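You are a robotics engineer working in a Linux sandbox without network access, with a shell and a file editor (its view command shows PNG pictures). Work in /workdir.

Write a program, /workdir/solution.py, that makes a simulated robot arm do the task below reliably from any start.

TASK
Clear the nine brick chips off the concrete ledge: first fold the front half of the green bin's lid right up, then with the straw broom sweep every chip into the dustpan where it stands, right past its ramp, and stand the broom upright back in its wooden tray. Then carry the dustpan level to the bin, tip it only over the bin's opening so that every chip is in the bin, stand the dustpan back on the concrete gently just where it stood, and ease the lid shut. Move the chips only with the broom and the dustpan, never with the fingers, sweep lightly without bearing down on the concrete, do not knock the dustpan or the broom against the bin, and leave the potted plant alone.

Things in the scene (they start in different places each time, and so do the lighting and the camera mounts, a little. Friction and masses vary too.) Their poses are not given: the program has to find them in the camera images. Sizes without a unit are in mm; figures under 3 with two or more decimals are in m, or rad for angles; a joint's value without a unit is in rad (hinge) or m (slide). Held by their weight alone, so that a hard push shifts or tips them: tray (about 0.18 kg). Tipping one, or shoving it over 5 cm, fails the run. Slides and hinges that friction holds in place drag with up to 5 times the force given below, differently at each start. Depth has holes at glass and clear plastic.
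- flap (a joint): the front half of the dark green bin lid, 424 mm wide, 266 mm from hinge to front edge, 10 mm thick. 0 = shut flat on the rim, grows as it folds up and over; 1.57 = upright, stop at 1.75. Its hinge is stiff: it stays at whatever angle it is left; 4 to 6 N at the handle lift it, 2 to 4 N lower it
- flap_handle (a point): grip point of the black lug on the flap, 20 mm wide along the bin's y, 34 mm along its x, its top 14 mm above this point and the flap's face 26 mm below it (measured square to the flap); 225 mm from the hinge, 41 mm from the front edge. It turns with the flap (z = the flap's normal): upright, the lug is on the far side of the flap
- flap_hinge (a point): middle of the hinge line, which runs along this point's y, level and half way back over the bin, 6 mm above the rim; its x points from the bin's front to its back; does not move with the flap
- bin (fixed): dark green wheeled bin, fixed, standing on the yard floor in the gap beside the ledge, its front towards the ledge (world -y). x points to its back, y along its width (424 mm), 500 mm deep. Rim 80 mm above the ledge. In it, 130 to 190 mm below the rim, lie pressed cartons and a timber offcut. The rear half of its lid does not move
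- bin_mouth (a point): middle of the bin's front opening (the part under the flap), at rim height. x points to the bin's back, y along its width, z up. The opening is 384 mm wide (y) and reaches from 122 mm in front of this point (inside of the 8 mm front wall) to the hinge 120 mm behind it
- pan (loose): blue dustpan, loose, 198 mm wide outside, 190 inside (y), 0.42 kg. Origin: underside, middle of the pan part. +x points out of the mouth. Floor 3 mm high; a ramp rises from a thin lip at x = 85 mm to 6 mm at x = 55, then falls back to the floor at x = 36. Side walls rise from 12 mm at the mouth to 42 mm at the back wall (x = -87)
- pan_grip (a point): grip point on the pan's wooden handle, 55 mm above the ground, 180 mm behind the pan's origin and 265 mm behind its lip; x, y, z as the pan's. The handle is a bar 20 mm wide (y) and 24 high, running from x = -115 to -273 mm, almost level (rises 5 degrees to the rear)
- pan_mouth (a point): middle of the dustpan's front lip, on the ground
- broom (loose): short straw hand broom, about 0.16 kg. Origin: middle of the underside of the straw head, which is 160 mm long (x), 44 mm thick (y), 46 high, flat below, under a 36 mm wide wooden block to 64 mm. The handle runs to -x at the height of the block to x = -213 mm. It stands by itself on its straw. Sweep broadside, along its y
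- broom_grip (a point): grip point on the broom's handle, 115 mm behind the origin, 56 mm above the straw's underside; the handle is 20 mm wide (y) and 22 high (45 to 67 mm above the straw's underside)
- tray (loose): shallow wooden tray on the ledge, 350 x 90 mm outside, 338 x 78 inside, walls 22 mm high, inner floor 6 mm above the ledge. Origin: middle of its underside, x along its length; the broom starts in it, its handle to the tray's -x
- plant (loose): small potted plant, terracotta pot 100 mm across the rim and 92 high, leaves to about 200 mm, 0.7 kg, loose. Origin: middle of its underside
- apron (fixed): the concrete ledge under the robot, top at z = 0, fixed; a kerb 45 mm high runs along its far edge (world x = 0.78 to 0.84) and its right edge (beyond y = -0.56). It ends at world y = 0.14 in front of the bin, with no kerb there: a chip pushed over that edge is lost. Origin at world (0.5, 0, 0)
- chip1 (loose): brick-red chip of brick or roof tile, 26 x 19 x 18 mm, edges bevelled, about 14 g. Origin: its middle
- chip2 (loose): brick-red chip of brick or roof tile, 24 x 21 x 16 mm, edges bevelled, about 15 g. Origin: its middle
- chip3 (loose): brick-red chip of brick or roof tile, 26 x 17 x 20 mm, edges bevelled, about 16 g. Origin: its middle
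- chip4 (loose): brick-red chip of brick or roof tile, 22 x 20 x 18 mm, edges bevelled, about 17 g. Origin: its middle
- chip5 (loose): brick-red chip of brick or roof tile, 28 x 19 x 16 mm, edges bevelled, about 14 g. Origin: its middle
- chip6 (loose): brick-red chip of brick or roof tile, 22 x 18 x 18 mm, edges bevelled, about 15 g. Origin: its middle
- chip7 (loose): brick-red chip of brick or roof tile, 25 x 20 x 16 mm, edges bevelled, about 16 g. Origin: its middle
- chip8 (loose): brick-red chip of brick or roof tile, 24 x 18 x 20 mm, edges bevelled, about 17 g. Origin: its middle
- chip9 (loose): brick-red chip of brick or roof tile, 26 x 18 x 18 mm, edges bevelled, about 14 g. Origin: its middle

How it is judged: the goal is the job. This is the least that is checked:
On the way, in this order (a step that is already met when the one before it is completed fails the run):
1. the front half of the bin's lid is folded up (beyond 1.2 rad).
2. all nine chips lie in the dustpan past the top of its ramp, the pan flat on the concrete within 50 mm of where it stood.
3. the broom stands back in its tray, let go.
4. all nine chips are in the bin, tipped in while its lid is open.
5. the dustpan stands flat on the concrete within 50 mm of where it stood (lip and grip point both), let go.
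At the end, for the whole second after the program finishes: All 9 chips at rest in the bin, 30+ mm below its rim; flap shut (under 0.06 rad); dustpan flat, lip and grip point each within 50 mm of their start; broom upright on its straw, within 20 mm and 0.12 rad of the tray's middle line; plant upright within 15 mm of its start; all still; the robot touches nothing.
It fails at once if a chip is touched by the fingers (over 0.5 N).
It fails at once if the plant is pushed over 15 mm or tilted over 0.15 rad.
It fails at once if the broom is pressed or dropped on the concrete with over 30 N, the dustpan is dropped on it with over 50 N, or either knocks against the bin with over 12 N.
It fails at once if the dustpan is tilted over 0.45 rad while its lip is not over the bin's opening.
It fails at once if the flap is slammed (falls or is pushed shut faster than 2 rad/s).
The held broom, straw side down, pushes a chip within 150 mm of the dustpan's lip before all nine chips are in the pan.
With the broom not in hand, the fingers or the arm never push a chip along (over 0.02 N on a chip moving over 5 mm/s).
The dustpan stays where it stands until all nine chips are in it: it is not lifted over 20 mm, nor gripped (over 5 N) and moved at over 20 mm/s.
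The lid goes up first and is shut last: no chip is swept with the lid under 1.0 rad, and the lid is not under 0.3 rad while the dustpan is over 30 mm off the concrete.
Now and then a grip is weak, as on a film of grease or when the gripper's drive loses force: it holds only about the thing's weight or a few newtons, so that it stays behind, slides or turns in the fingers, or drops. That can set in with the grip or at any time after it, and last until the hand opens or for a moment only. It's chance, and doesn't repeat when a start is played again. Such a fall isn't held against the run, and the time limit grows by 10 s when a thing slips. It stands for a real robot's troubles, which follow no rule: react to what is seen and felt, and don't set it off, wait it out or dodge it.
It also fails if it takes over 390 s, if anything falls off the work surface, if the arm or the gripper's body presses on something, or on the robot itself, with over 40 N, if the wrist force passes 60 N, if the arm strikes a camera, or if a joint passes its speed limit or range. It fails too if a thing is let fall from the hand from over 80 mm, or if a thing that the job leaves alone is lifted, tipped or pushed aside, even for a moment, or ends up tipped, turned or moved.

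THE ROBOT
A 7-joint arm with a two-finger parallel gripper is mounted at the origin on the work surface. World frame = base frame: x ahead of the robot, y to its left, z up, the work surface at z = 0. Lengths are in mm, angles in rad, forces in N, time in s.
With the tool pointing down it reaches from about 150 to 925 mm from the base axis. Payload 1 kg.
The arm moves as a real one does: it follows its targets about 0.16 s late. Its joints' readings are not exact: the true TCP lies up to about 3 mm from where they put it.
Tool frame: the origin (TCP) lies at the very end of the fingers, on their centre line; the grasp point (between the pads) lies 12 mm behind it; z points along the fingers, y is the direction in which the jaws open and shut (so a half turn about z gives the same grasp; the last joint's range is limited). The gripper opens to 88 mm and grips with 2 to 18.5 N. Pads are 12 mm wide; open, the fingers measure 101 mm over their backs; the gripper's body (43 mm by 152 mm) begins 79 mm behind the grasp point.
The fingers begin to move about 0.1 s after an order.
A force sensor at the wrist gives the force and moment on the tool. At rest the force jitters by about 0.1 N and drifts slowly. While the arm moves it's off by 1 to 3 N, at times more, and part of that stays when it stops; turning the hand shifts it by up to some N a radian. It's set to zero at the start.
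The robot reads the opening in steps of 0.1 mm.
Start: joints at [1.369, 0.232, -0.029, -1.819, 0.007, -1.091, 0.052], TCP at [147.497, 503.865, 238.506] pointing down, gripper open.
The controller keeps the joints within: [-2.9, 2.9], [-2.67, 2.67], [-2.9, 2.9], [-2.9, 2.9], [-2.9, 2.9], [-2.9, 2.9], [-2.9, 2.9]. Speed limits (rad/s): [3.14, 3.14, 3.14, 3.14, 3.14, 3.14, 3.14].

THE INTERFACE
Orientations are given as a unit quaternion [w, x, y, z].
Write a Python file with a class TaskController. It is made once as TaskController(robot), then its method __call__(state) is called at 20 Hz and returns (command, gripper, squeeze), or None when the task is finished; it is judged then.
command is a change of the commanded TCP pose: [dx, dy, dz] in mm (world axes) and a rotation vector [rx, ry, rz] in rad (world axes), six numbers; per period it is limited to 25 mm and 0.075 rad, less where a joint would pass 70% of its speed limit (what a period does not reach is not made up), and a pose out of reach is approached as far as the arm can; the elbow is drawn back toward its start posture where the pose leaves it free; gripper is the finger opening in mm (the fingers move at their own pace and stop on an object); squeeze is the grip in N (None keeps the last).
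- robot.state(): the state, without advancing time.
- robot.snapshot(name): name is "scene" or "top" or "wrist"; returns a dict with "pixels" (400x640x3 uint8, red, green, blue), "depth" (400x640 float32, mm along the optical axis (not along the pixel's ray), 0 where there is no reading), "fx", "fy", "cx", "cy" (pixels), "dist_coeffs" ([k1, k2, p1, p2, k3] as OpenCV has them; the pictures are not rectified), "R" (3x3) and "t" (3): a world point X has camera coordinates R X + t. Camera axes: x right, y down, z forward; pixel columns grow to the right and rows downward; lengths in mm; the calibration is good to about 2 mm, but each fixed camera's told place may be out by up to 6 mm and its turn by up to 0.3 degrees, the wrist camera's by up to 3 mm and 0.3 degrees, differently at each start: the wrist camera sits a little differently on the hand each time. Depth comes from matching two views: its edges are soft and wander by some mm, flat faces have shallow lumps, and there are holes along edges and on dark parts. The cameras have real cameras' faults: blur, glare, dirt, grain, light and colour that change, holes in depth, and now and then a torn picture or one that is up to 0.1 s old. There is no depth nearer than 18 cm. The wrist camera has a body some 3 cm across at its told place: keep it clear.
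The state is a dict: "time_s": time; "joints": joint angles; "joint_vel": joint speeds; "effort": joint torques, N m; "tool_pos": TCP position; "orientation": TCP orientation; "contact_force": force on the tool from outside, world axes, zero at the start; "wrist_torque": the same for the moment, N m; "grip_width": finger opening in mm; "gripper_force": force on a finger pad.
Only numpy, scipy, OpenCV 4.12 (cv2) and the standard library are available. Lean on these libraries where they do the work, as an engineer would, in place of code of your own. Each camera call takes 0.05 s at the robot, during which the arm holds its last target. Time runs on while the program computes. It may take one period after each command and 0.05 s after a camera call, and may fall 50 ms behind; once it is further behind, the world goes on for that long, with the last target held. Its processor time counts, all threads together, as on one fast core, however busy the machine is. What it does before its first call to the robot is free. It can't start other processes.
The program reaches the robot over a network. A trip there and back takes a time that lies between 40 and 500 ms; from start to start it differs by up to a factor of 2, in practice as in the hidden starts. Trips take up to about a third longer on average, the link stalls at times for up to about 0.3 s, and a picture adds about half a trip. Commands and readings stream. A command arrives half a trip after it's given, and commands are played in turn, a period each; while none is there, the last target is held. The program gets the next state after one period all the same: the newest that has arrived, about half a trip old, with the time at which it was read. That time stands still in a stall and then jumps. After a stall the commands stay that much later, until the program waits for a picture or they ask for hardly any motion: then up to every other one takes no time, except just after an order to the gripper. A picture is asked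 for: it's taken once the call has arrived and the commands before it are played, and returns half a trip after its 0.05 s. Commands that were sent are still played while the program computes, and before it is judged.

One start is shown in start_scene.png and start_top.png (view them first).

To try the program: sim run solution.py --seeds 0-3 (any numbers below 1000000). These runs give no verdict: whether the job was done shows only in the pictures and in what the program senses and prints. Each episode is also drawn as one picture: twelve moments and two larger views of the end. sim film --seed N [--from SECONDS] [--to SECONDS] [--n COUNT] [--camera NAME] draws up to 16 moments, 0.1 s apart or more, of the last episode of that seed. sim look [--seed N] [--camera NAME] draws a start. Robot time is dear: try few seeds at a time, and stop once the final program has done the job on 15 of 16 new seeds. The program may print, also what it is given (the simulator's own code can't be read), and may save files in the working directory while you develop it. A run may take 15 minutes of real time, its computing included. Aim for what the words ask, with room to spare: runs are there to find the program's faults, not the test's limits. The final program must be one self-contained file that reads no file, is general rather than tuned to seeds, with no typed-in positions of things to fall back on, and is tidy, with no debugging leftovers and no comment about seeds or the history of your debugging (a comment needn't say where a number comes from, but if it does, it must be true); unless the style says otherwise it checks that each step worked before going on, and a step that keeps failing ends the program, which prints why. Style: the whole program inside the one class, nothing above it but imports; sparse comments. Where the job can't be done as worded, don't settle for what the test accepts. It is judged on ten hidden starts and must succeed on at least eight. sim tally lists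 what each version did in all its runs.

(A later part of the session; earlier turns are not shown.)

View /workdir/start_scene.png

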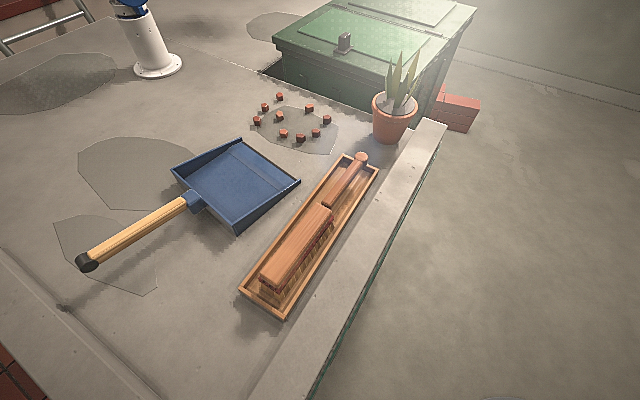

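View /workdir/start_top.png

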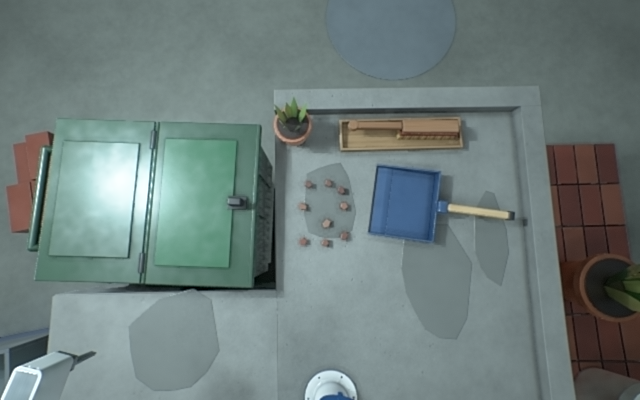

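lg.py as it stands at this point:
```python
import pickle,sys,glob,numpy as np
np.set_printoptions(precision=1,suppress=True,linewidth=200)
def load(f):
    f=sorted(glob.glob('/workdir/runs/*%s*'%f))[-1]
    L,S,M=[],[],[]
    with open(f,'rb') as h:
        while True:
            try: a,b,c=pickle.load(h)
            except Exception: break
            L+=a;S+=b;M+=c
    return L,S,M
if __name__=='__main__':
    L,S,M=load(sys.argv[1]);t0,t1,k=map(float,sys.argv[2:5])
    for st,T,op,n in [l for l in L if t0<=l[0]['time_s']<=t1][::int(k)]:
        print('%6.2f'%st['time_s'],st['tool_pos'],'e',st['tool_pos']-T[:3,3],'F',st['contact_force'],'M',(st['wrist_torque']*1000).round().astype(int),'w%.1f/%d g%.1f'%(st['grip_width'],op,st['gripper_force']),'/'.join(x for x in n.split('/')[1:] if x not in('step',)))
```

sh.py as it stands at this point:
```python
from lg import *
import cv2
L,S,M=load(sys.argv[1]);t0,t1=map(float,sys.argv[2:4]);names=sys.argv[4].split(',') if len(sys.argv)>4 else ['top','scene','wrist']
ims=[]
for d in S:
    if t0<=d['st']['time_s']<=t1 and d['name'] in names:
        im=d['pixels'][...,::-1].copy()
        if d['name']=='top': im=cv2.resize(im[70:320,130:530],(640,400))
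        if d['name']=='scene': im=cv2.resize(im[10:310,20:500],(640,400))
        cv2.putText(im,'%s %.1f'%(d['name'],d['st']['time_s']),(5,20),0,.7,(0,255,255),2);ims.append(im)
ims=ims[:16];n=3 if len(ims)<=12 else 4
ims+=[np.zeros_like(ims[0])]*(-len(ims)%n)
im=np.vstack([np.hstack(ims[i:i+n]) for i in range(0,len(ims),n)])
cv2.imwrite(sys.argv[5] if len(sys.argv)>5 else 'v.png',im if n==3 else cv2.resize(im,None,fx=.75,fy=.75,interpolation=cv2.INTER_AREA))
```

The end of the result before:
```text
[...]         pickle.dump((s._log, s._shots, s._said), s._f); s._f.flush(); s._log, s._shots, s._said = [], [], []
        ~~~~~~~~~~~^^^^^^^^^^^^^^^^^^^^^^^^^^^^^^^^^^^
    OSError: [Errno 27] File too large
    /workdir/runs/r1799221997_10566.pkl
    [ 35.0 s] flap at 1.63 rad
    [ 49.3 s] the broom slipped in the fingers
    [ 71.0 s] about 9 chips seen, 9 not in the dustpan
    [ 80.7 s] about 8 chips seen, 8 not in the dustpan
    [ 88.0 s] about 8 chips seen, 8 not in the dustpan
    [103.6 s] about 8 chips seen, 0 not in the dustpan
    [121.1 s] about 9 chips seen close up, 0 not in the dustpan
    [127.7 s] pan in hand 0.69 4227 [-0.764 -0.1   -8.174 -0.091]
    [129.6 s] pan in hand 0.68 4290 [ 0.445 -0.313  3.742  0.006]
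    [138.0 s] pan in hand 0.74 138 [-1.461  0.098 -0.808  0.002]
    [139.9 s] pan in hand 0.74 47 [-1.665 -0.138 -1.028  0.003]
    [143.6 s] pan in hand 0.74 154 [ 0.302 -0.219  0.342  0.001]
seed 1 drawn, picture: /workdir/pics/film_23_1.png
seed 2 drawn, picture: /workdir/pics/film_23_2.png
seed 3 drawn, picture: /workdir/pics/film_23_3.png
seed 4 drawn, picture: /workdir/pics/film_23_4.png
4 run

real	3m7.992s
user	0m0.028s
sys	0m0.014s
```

```bash
cd /workdir; python3 lg.py 10566 45.5 51 4 | cut -c1-175; python3 lg.py 10563 104 138 8 | cut -c1-175; python3 - <<'E'
from lg import *
np.set_printoptions(precision=2)
for k in ('10563','10566'):
    L,S,M=load(k);Q=np.array([l[0]['joints'] for l in L]);print(Q.min(0),Q.max(0))
E
python3 sh.py 10563 100 142 top,scene,wrist w.png
```

View /workdir/w.png

View /workdir/pics/film_23_1.png

```text
 45.53 [ 712.  -259.9  242.3] e [-1.4 10.9 75.1] F [1.1 0.5 0.7] M [ 39 -17  -7] w70.0/70 g0.0 sweep/take_broom/carry/move/follow
 45.73 [ 712.6 -263.8  215.1] e [-1.9 12.8 87. ] F [ 0.7 -0.   0.8] M [ 17 -20 -15] w70.0/70 g0.0 sweep/take_broom/carry/move/follow
 45.93 [ 713.2 -269.7  174.9] e [-2.  11.  73.6] F [0.6 1.2 1.2] M [ 12 -22  -8] w70.0/70 g0.0 sweep/take_broom/carry/move/follow
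 46.13 [ 714.  -275.5  136.2] e [-1.3  6.3 42.6] F [ 0.1 -0.3  0.4] M [ 14 -31  -7] w70.0/70 g0.0 sweep/take_broom/carry/move/follow
 46.32 [ 714.5 -279.6  108.1] e [-0.8  2.2 21. ] F [ 0.4 -0.  -0.5] M [ 21 -25 -14] w70.0/70 g0.0 sweep/take_broom/carry/move/follow
 46.53 [ 715.3 -281.6   95. ] e [-0.   0.2 21. ] F [0.6 0.9 0.1] M [  9 -15  -7] w70.0/70 g0.0 sweep/take_broom/carry/move/follow
 46.72 [ 715.8 -281.8   90.1] e [ 0.4 -0.  29.3] F [0.7 1.5 0.3] M [ 31 -32 -19] w70.0/70 g0.0 sweep/take_broom/carry/move/follow
 46.91 [ 715.6 -281.8   79.9] e [ 0.3 -0.  25.4] F [ 0.7  1.4 -0.4] M [ 20 -20 -13] w70.0/70 g0.0 sweep/take_broom/carry/move/follow
 47.13 [ 715.3 -281.7   64.2] e [-0.1  0.1 10.2] F [ 0.3 -0.   0.5] M [  5 -35 -15] w70.0/70 g0.0 sweep/take_broom/grip/settle/rest
 47.33 [ 715.3 -281.7   56. ] e [-0.  0.  2.] F [ 0.4  0.7 -0.1] M [ 17 -15  -3] w70.0/70 g0.0 sweep/take_broom/grip/settle/rest
 47.49 [ 715.4 -281.8   54.4] e [ 0.1 -0.   0.4] F [ 0.7  0.3 -0.4] M [ 17 -24  -6] w70.0/70 g0.0 sweep/take_broom/grip/settle/rest
 47.72 [ 715.3 -281.7   53.5] e [ 0.   0.  -0.5] F [ 0.7  0.5 -0.2] M [ 17 -21  -3] w70.0/0 g0.0 sweep/take_broom/grip/fingers
 47.92 [ 715.2 -281.7   52.9] e [-0.2  0.1 -1.1] F [0.8 1.1 0.2] M [ 20 -24 -10] w70.0/0 g0.0 sweep/take_broom/grip/fingers
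 48.12 [ 715.3 -281.7   53.4] e [-0.   0.  -0.6] F [ 0.8  0.6 -0.1] M [ 32 -32 -11] w67.9/0 g0.0 sweep/take_broom/grip/fingers
 48.33 [ 715.4 -281.8   53.9] e [ 0.1 -0.1 -0.1] F [ 2.7 -0.5 -1.4] M [ -11 -217   -5] w35.9/0 g12.0 sweep/take_broom/grip/fingers
 48.52 [ 715.4 -281.8   53.9] e [ 0.1 -0.1 -0.6] F [ 1.   0.5 -0.4] M [ 21 -52 -14] w36.0/0 g5.0 sweep/take_broom/carry/move/follow
 48.72 [ 715.4 -281.8   53.9] e [ 0.1 -0.  -8.2] F [ 0.9  0.7 -0.5] M [ 18 -56 -13] w36.0/0 g4.1 sweep/take_broom/carry/move/follow
 48.92 [ 715.4 -281.7   54.2] e [  0.1   0.  -23.7] F [ 0.9  0.6 -0.5] M [ 20 -61  -3] w36.0/0 g4.1 sweep/take_broom/carry/move/follow
 49.12 [ 714.5 -281.2   58.6] e [ -0.8   0.6 -36.1] F [ 1.2  1.3 -0.4] M [ 32 -94  -8] w36.0/0 g4.1 sweep/take_broom/carry/move/follow
 49.33 [ 715.  -281.7   73.1] e [ -0.4   0.  -27.5] F [0.9 0.2 0.4] M [ 16 -32 -16] w12.8/0 g0.0 sweep/recover_broom/rest
 49.49 [ 715.4 -281.8   86.8] e [  0.1  -0.1 -13.8] F [ 1.1  0.8 -0.5] M [ 24 -40 -17] w0.5/0 g0.0 sweep/recover_broom/rest
 49.72 [ 715.7 -281.9   99.7] e [ 0.4 -0.2 -0.9] F [ 1.   0.5 -0.1] M [ 12 -32  -8] w0.5/0 g0.0 sweep/recover_broom/rest
 49.92 [ 715.4 -281.7  100.3] e [ 0.1  0.  -1.4] F [ 0.7  0.6 -0. ] M [ 16 -27  -8] w0.5/0 g0.0 sweep/recover_broom/rediscover/rise_to/move/follow
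 50.12 [ 715.5 -281.8  100.6] e [  0.2  -0.1 -16.9] F [ 1.   0.2 -0.2] M [ 16 -27  -8] w0.5/0 g0.0 sweep/recover_broom/rediscover/rise_to/move/follow
 50.33 [ 715.4 -281.8  101.3] e [  0.1   0.  -48.8] F [ 0.6  0.6 -0.6] M [  9 -30 -11] w0.5/0 g0.0 sweep/recover_broom/rediscover/rise_to/move/follow
 50.53 [ 714.8 -281.5  112. ] e [ -0.5   0.2 -67.3] F [ 1.7  0.2 -0.1] M [ 26 -32 -17] w0.5/0 g0.0 sweep/recover_broom/rediscover/rise_to/move/follow
 50.73 [ 715.4 -281.8  139.3] e [  0.1  -0.  -51.3] F [ 0.1  0.1 -0.2] M [ 20 -18  -9] w0.5/0 g0.0 sweep/recover_broom/rediscover/rise_to/move/follow
 50.93 [ 716.  -282.   172.4] e [  0.7  -0.2 -30.3] F [1.  0.7 0.1] M [ 30 -38 -18] w0.5/70 g0.0 sweep/recover_broom/rediscover/move/follow
104.03 [ 480.  -225.6  270. ] e [0.1 6.2 9.5] F [0.3 0.1 0.5] M [-4  0 -9] w70.0/60 g0.0 empty_pan/take_pan/carry/move/follow
104.43 [ 480.9 -227.8  264.4] e [ 1.3 39.9 58.6] F [1.1 0.7 1.3] M [-4  3 -6] w60.2/60 g0.0 empty_pan/take_pan/carry/move/follow
104.83 [ 479.7 -259.4  218.3] e [ 0.4 48.  72.9] F [-0.5  0.9 -0.2] M [-101   10    0] w60.0/60 g0.0 empty_pan/take_pan/carry/move/follow
105.25 [ 479.2 -301.5  155. ] e [ 0.1 32.6 50.2] F [ 0.3  2.  -0.9] M [-214   20   -4] w60.0/60 g0.0 empty_pan/take_pan/carry/move/follow
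105.64 [ 478.3 -332.3  106.8] e [-0.8  2.3 14.1] F [ 1.9  0.3 -0.5] M [-291   16   -8] w60.0/60 g0.0 empty_pan/take_pan/carry/move/follow
106.04 [ 479.6 -334.6   97.1] e [ 0.5  0.1 29.6] F [ 0.6  0.5 -0.3] M [-267    4   -6] w60.0/60 g0.0 empty_pan/take_pan/carry/move/follow
106.44 [ 479.4 -335.    72.3] e [ 0.3 -0.3 26.1] F [-0.3  0.2  0.6] M [-273    9    7] w60.0/60 g0.0 empty_pan/take_pan/carry/move/follow
106.85 [ 479.1 -334.6   48.8] e [0.  0.1 5. ] F [-0.3 -0.   0.4] M [-283    9    8] w60.0/60 g0.0 empty_pan/take_pan/grip/settle/rest
107.24 [ 479.3 -334.8   44.1] e [ 0.2 -0.1  0.2] F [0.4 0.1 0. ] M [-275    1   -9] w60.0/0 g0.0 empty_pan/take_pan/grip/fingers
107.64 [ 479.2 -334.7   43.9] e [ 0.1 -0.   0.1] F [ 0.5 -0.1 -0. ] M [-278   18    0] w52.4/0 g0.0 empty_pan/take_pan/grip/fingers
108.04 [ 478.4 -335.1   43.6] e [-0.7 -0.5 -0.4] F [-1.3 -0.6 -0.7] M [-424  187  320] w19.9/0 g20.3 empty_pan/take_pan/carry/move/follow
108.43 [ 478.5 -335.1   43.6] e [ -0.6  -0.5 -10. ] F [-2.2 -1.3 -0.2] M [-456  296  519] w19.9/0 g20.4 empty_pan/take_pan/carry/move/follow
108.83 [ 479.8 -333.5   49.4] e [  0.7   1.2 -17.2] F [ 0.6  0.4 -5.3] M [-1204    80    91] w19.9/0 g20.4 empty_pan/take_pan/carry/move/follow
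109.23 [ 479.1 -335.2   64. ] e [ 0.  -0.5 -4.8] F [ 0.1  0.2 -6.3] M [-1575    66    58] w19.9/0 g20.1 empty_pan/take_pan/rest
109.64 [ 479.2 -334.7   68.7] e [ 0.1 -0.1 -0.2] F [ 0.4 -0.1 -5.9] M [-1589    31    -9] w19.9/0 g20.1 empty_pan/take_pan/carry/move/follow
110.56 [ 479.1 -334.6   69.1] e [ 0.  -0.2 -0.3] F [ 0.4 -0.1 -5.9] M [-1609    15   -23] w19.9/0 g20.1 empty_pan/take_pan/carry/move/follow
110.96 [ 479.  -334.4   69.5] e [-0.1 -0.2 -0.3] F [ 0.3  0.3 -5.5] M [-1633    23    -9] w19.9/0 g20.1 empty_pan/take_pan/rest
111.36 [ 479.1 -334.3   69.6] e [ 0.  -0.1 -0.2] F [ 0.5 -0.  -5.9] M [-1652    35    -7] w19.9/0 g20.2 empty_pan/take_pan/rest
112.29 [ 479.2 -334.2   69.9] e [ -2.5 -18.7   0.1] F [ 0.5 -0.2 -6.1] M [-1669    32    -2] w19.9/0 g20.2 empty_pan/follow
112.68 [ 480.2 -323.    68.9] e [ -7.4 -50.3  -0.9] F [ 1.1 -0.1 -5.5] M [-1679    41     8] w19.9/0 g20.2 empty_pan/follow
113.09 [ 486.7 -280.4   69.9] e [ -6.7 -50.5   0.1] F [ 0.7  0.3 -6.1] M [-1654     8    -9] w19.9/0 g20.2 empty_pan/follow
113.47 [ 492.3 -239.7   69.8] e [ -7.  -52.5   0.1] F [-0.1  0.2 -6.5] M [-1665    -1    -8] w19.9/0 g20.2 empty_pan/follow
113.88 [ 498.1 -196.9   69.8] e [ -7.  -52.5  -1.9] F [-0.7  0.2 -6.3] M [-1673   -21    -3] w19.9/0 g20.2 empty_pan/follow
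114.29 [ 504.2 -152.4   70.6] e [ -6.8 -50.7 -32.8] F [ 0.2 -0.4 -6.3] M [-1710   -25    -5] w19.9/0 g20.2 empty_pan/follow
114.68 [ 510.  -110.5   95.7] e [ -6.9 -51.6 -46.9] F [-1.  -0.5 -5.6] M [-1674   -34     1] w19.9/0 g20.2 empty_pan/follow
115.09 [515.9 -66.8 136.5] e [ -6.8 -50.7 -16.3] F [ 1.3  0.5 -4.9] M [-1613   -42    11] w19.9/0 g20.2 empty_pan/follow
115.48 [521.6 -24.9 152.3] e [ -7.  -51.6  -0.4] F [ 0.4  0.9 -5.3] M [-1650   -71     1] w19.9/0 g20.2 empty_pan/follow
115.89 [527.6  18.8 152.7] e [ -6.9 -50.7  -0.1] F [ 0.6  0.5 -5.8] M [-1663   -82    -7] w19.9/0 g20.2 empty_pan/follow
116.28 [533.4  60.7 152.8] e [ -6.9 -51.    0. ] F [-0.1 -1.  -6.2] M [-1655  -109    -6] w19.9/0 g20.2 empty_pan/follow
116.67 [539.  101.7 152.8] e [ -3.2 -24.5  -1.6] F [ 0.4 -0.2 -6.7] M [-1651  -115   -16] w19.9/0 g20.2 empty_pan/tip/follow
117.09 [541.8 126.5 153.7] e [  0.4  -8.9 -27.3] F [ 0.2  0.3 -6.1] M [-1699  -111    23] w19.9/0 g20.2 empty_pan/tip/follow
117.50 [540.2 133.7 175.1] e [  0.4 -20.2 -37.9] F [-0.2  0.3 -6.5] M [-1566  -123    12] w19.9/0 g20.1 empty_pan/tip/follow
117.89 [537.7 151.2 206.8] e [ -0.  -27.9 -34. ] F [ 2.  -0.2 -6.5] M [-1348  -108     1] w19.9/0 g20.1 empty_pan/tip/follow
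118.28 [534.8 174.2 233.9] e [ -0.3 -35.8 -29.1] F [ 1.3 -0.6 -5.2] M [-1091   -91    -6] w19.9/0 g20.1 empty_pan/tip/follow
118.68 [531.9 204.3 257.5] e [ -0.2 -41.2 -21.2] F [ 0.8 -0.3 -5.3] M [-743  -67   -5] w19.9/0 g20.1 empty_pan/tip/follow
119.09 [528.7 239.9 276.8] e [ -1.  -34.9  -9. ] F [ 0.4 -0.2 -4. ] M [-292  -55  -17] w19.9/0 g20.0 empty_pan/tip/follow
119.49 [525.7 273.1 285.9] e [-3.8 -3.6 -0.2] F [ 0.3  1.  -3.9] M [-32  40  -9] w19.9/0 g19.5 empty_pan/tip/rest
119.90 [529.2 276.3 286.1] e [-0.3 -0.4  0. ] F [ 0.2  0.2 -4.1] M [-40 -14  -6] w19.9/0 g19.5 empty_pan/tip/rest
120.84 [529.5 276.7 286.1] e [  1.3 -15.3  -1.7] F [ 0.3  0.  -3.9] M [-34   1  -3] w19.9/0 g19.5 empty_pan/tip/follow
121.27 [528.7 287.8 287.6] e [  1.8 -19.6  -0.8] F [ 0.1 -0.  -3.3] M [-6 -6 -1] w19.9/0 g19.5 empty_pan/tip/rest
121.66 [526.8 307.5 288.1] e [-0.1  0.1 -0.3] F [ 0.2  0.5 -3.7] M [184   0  -3] w19.9/0 g19.5 empty_pan/tip/rest
122.58 [527.  307.4 288.4] e [ 0.2 -2.6  0.1] F [ 0.4 -0.  -3.8] M [175   3   4] w19.9/0 g19.5 empty_pan/tip/follow
123.00 [527.1 308.7 288.5] e [  1.8 -18.3   1.1] F [ 0.5 -0.6 -3.4] M [154   9  -4] w19.9/0 g19.5 empty_pan/tip/follow
123.39 [525.4 325.4 287.3] e [ 0.2 -2.8 -0. ] F [ 0.5  0.4 -4.1] M [318  13  -8] w19.9/0 g19.5 empty_pan/tip/rest
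123.79 [525.5 327.8 287.6] e [ 0.3 -0.4  0.2] F [ 0.6  0.2 -3.8] M [303  10 -21] w19.9/0 g19.5 empty_pan/tip/rest
124.65 [525.3 328.2 287.4] e [-2.2 26.8 -0.9] F [ 0.7  0.3 -4. ] M [299   7   4] w19.9/0 g19.5 empty_pan/tip/follow
125.09 [526.8 308.2 287.9] e [-4.5 53.2  6.3] F [ 2.2  0.8 -3. ] M [209   4  -2] w19.9/0 g19.5 empty_pan/tip/follow
125.49 [530.5 262.  283.2] e [-4.3 49.3 18.7] F [ 0.1  1.7 -4. ] M [-148  -21    2] w19.9/0 g19.5 empty_pan/tip/follow
125.90 [534.1 217.3 267.5] e [-3.8 40.9 29.1] F [-0.9 -0.6 -5.5] M [-452  -56   -5] w19.9/0 g19.5 empty_pan/tip/follow
126.28 [538.  179.6 245. ] e [-2.3 31.4 40.3] F [ 0.8 -0.6 -4.4] M [-739  -56   -8] w19.9/0 g19.5 empty_pan/tip/follow
126.65 [540.6 151.5 215.2] e [-1.3 21.9 48.9] F [ 1.  -0.6 -3.6] M [-983  -75   -9] w19.9/0 g19.5 empty_pan/tip/follow
127.05 [542.8 129.8 176.8] e [ 0.6  4.  24. ] F [ 0.  -0.3 -4.3] M [-1189   -83    -9] w19.9/0 g19.5 empty_pan/tip/rest
127.49 [542.7 124.5 153.2] e [ 0.6 -1.3  0.4] F [ 0.2 -0.4 -4.2] M [-1297   -93     0] w19.9/0 g19.5 empty_pan/tip/rest
128.39 [542.3 125.7 152.7] e [ 0.7  4.7 -0. ] F [ 0.7  0.1 -4.5] M [-1286  -100   -16] w19.9/0 g19.5 empty_pan/follow
128.79 [541.8 122.3 152.6] e [ 6.2 43.9 -0.1] F [ 0.2 -0.6 -4.6] M [-1281   -98   -21] w19.9/0 g19.5 empty_pan/follow
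129.20 [536.4  87.3 153. ] e [ 7.7 59.4  0.2] F [ 0.2  0.9 -4.7] M [-1290   -97    10] w19.9/0 g19.5 empty_pan/follow
129.60 [530.   36.1 152.8] e [ 8.4 58.8  0. ] F [-0.   0.3 -4.8] M [-1292   -69    -7] w19.9/0 g19.5 empty_pan/follow
130.00 [523.  -14.4 152.8] e [ 8.4 58.8 21.5] F [ 0.5 -0.3 -5.3] M [-1285   -55   -10] w19.9/0 g19.5 empty_pan/follow
130.38 [516.5 -62.9 138.9] e [ 8.8 60.8 55.2] F [ 0.8  0.2 -4.6] M [-1251   -53     0] w19.9/0 g19.5 empty_pan/follow
130.79 [ 508.9 -114.8   91.8] e [ 8.2 59.3 22. ] F [ 0.6  1.8 -4.2] M [-1314   -30    -8] w19.9/0 g19.5 empty_pan/follow
131.16 [ 502.6 -160.9   70.3] e [ 9.  63.7  0.6] F [-0.   0.1 -5.3] M [-1304   -23    -3] w19.9/0 g19.5 empty_pan/follow
131.57 [ 495.5 -212.6   69.9] e [ 8.9 62.5  0.1] F [-0.3  0.2 -4.6] M [-1301   -10     7] w19.9/0 g19.5 empty_pan/follow
131.99 [ 488.3 -264.6   69.8] e [ 8.3 58.5  0. ] F [ 0.5 -0.6 -4.6] M [-1300    -1     6] w19.9/0 g19.5 empty_pan/follow
132.38 [ 481.6 -312.5   69.7] e [ 3.3 22.4  0.6] F [-0.  -0.8 -4.6] M [-1302    25    -7] w19.9/0 g19.5 empty_pan/carry/move/follow
132.76 [ 478.5 -334.1   69.6] e [0.1 0.8 6.3] F [-0.1  0.  -4.4] M [-1303    19     4] w19.9/0 g19.5 empty_pan/carry/move/follow
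133.17 [ 478.7 -335.1   65.4] e [ 0.4 -0.2  9. ] F [ 0.7  0.1 -4.6] M [-1282    32   -15] w19.9/0 g19.5 empty_pan/carry/move/follow
133.59 [ 478.5 -335.    57.9] e [ 0.2 -0.1  8.4] F [ 0.6  0.3 -4.4] M [-1287    30   -14] w19.9/0 g19.5 empty_pan/carry/move/follow
134.00 [ 478.4 -334.9   51.1] e [ 0.1 -0.   6.2] F [ 0.1 -0.1 -4.2] M [-1308    29    -3] w19.9/0 g19.5 empty_pan/carry/move/follow
134.41 [ 478.5 -335.    46.6] e [ 0.1 -0.1  1.8] F [ 0.1  0.2 -4.8] M [-1307    18     8] w19.9/0 g19.5 empty_pan/settle/rest
134.79 [ 478.4 -334.9   44.9] e [ 0.1 -0.   0.1] F [ 0.5 -0.  -4.7] M [-1301    24     2] w19.9/60 g19.5 empty_pan/fingers
135.19 [ 478.4 -334.9   44.8] e [ 0.1 -0.   0. ] F [ 0.3 -0.  -4.4] M [-1284    25   -10] w19.9/60 g19.5 empty_pan/fingers
135.59 [ 479.  -334.6   45.5] e [0.6 0.3 0.7] F [0.6 0.1 0.7] M [-202   -2  -25] w59.8/60 g0.0 empty_pan/fingers
136.00 [ 478.5 -334.9   45.1] e [  0.2   0.  -16.8] F [0.7 0.2 0.6] M [-204   -6  -19] w60.0/60 g0.0 empty_pan/rise_to/move/follow
136.40 [ 478.3 -334.8   45.5] e [ -0.    0.1 -86.1] F [0.5 0.7 0.4] M [-235   -9  -19] w60.0/60 g0.0 empty_pan/rise_to/move/follow
136.80 [ 478.4 -335.1   92.6] e [   0.1   -0.2 -100.6] F [-0.1  0.2  0.4] M [-290    5   -4] w60.0/60 g0.0 empty_pan/rise_to/move/follow
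137.20 [ 478.3 -334.7  164.6] e [ -0.2  -9.1 -41.4] F [0.4 0.9 0. ] M [-284    5   -8] w60.0/60 g0.0 empty_pan/look_at_pan/move/follow
137.58 [ 478.5 -335.1  199.3] e [ -0.4 -47.3 -31. ] F [0.1 0.1 0.2] M [-298   23    9] w60.0/60 g0.0 empty_pan/look_at_pan/move/follow
138.00 [ 479.4 -309.1  216.5] e [ -0.1 -61.1 -39.2] F [ 0.3 -1.6 -0.3] M [-238   14   -9] w60.0/60 g0.0 empty_pan/look_at_pan/move/follow
[-1.1   0.02 -0.37 -2.49 -0.36 -1.89 -2.54] [ 1.37  1.    0.48 -0.72  0.99 -0.55  1.31]
[-1.11 -0.31 -0.35 -2.48 -0.26 -1.96 -2.53] [ 1.37  0.99  0.48 -0.6   1.08 -0.54  1.33]
```

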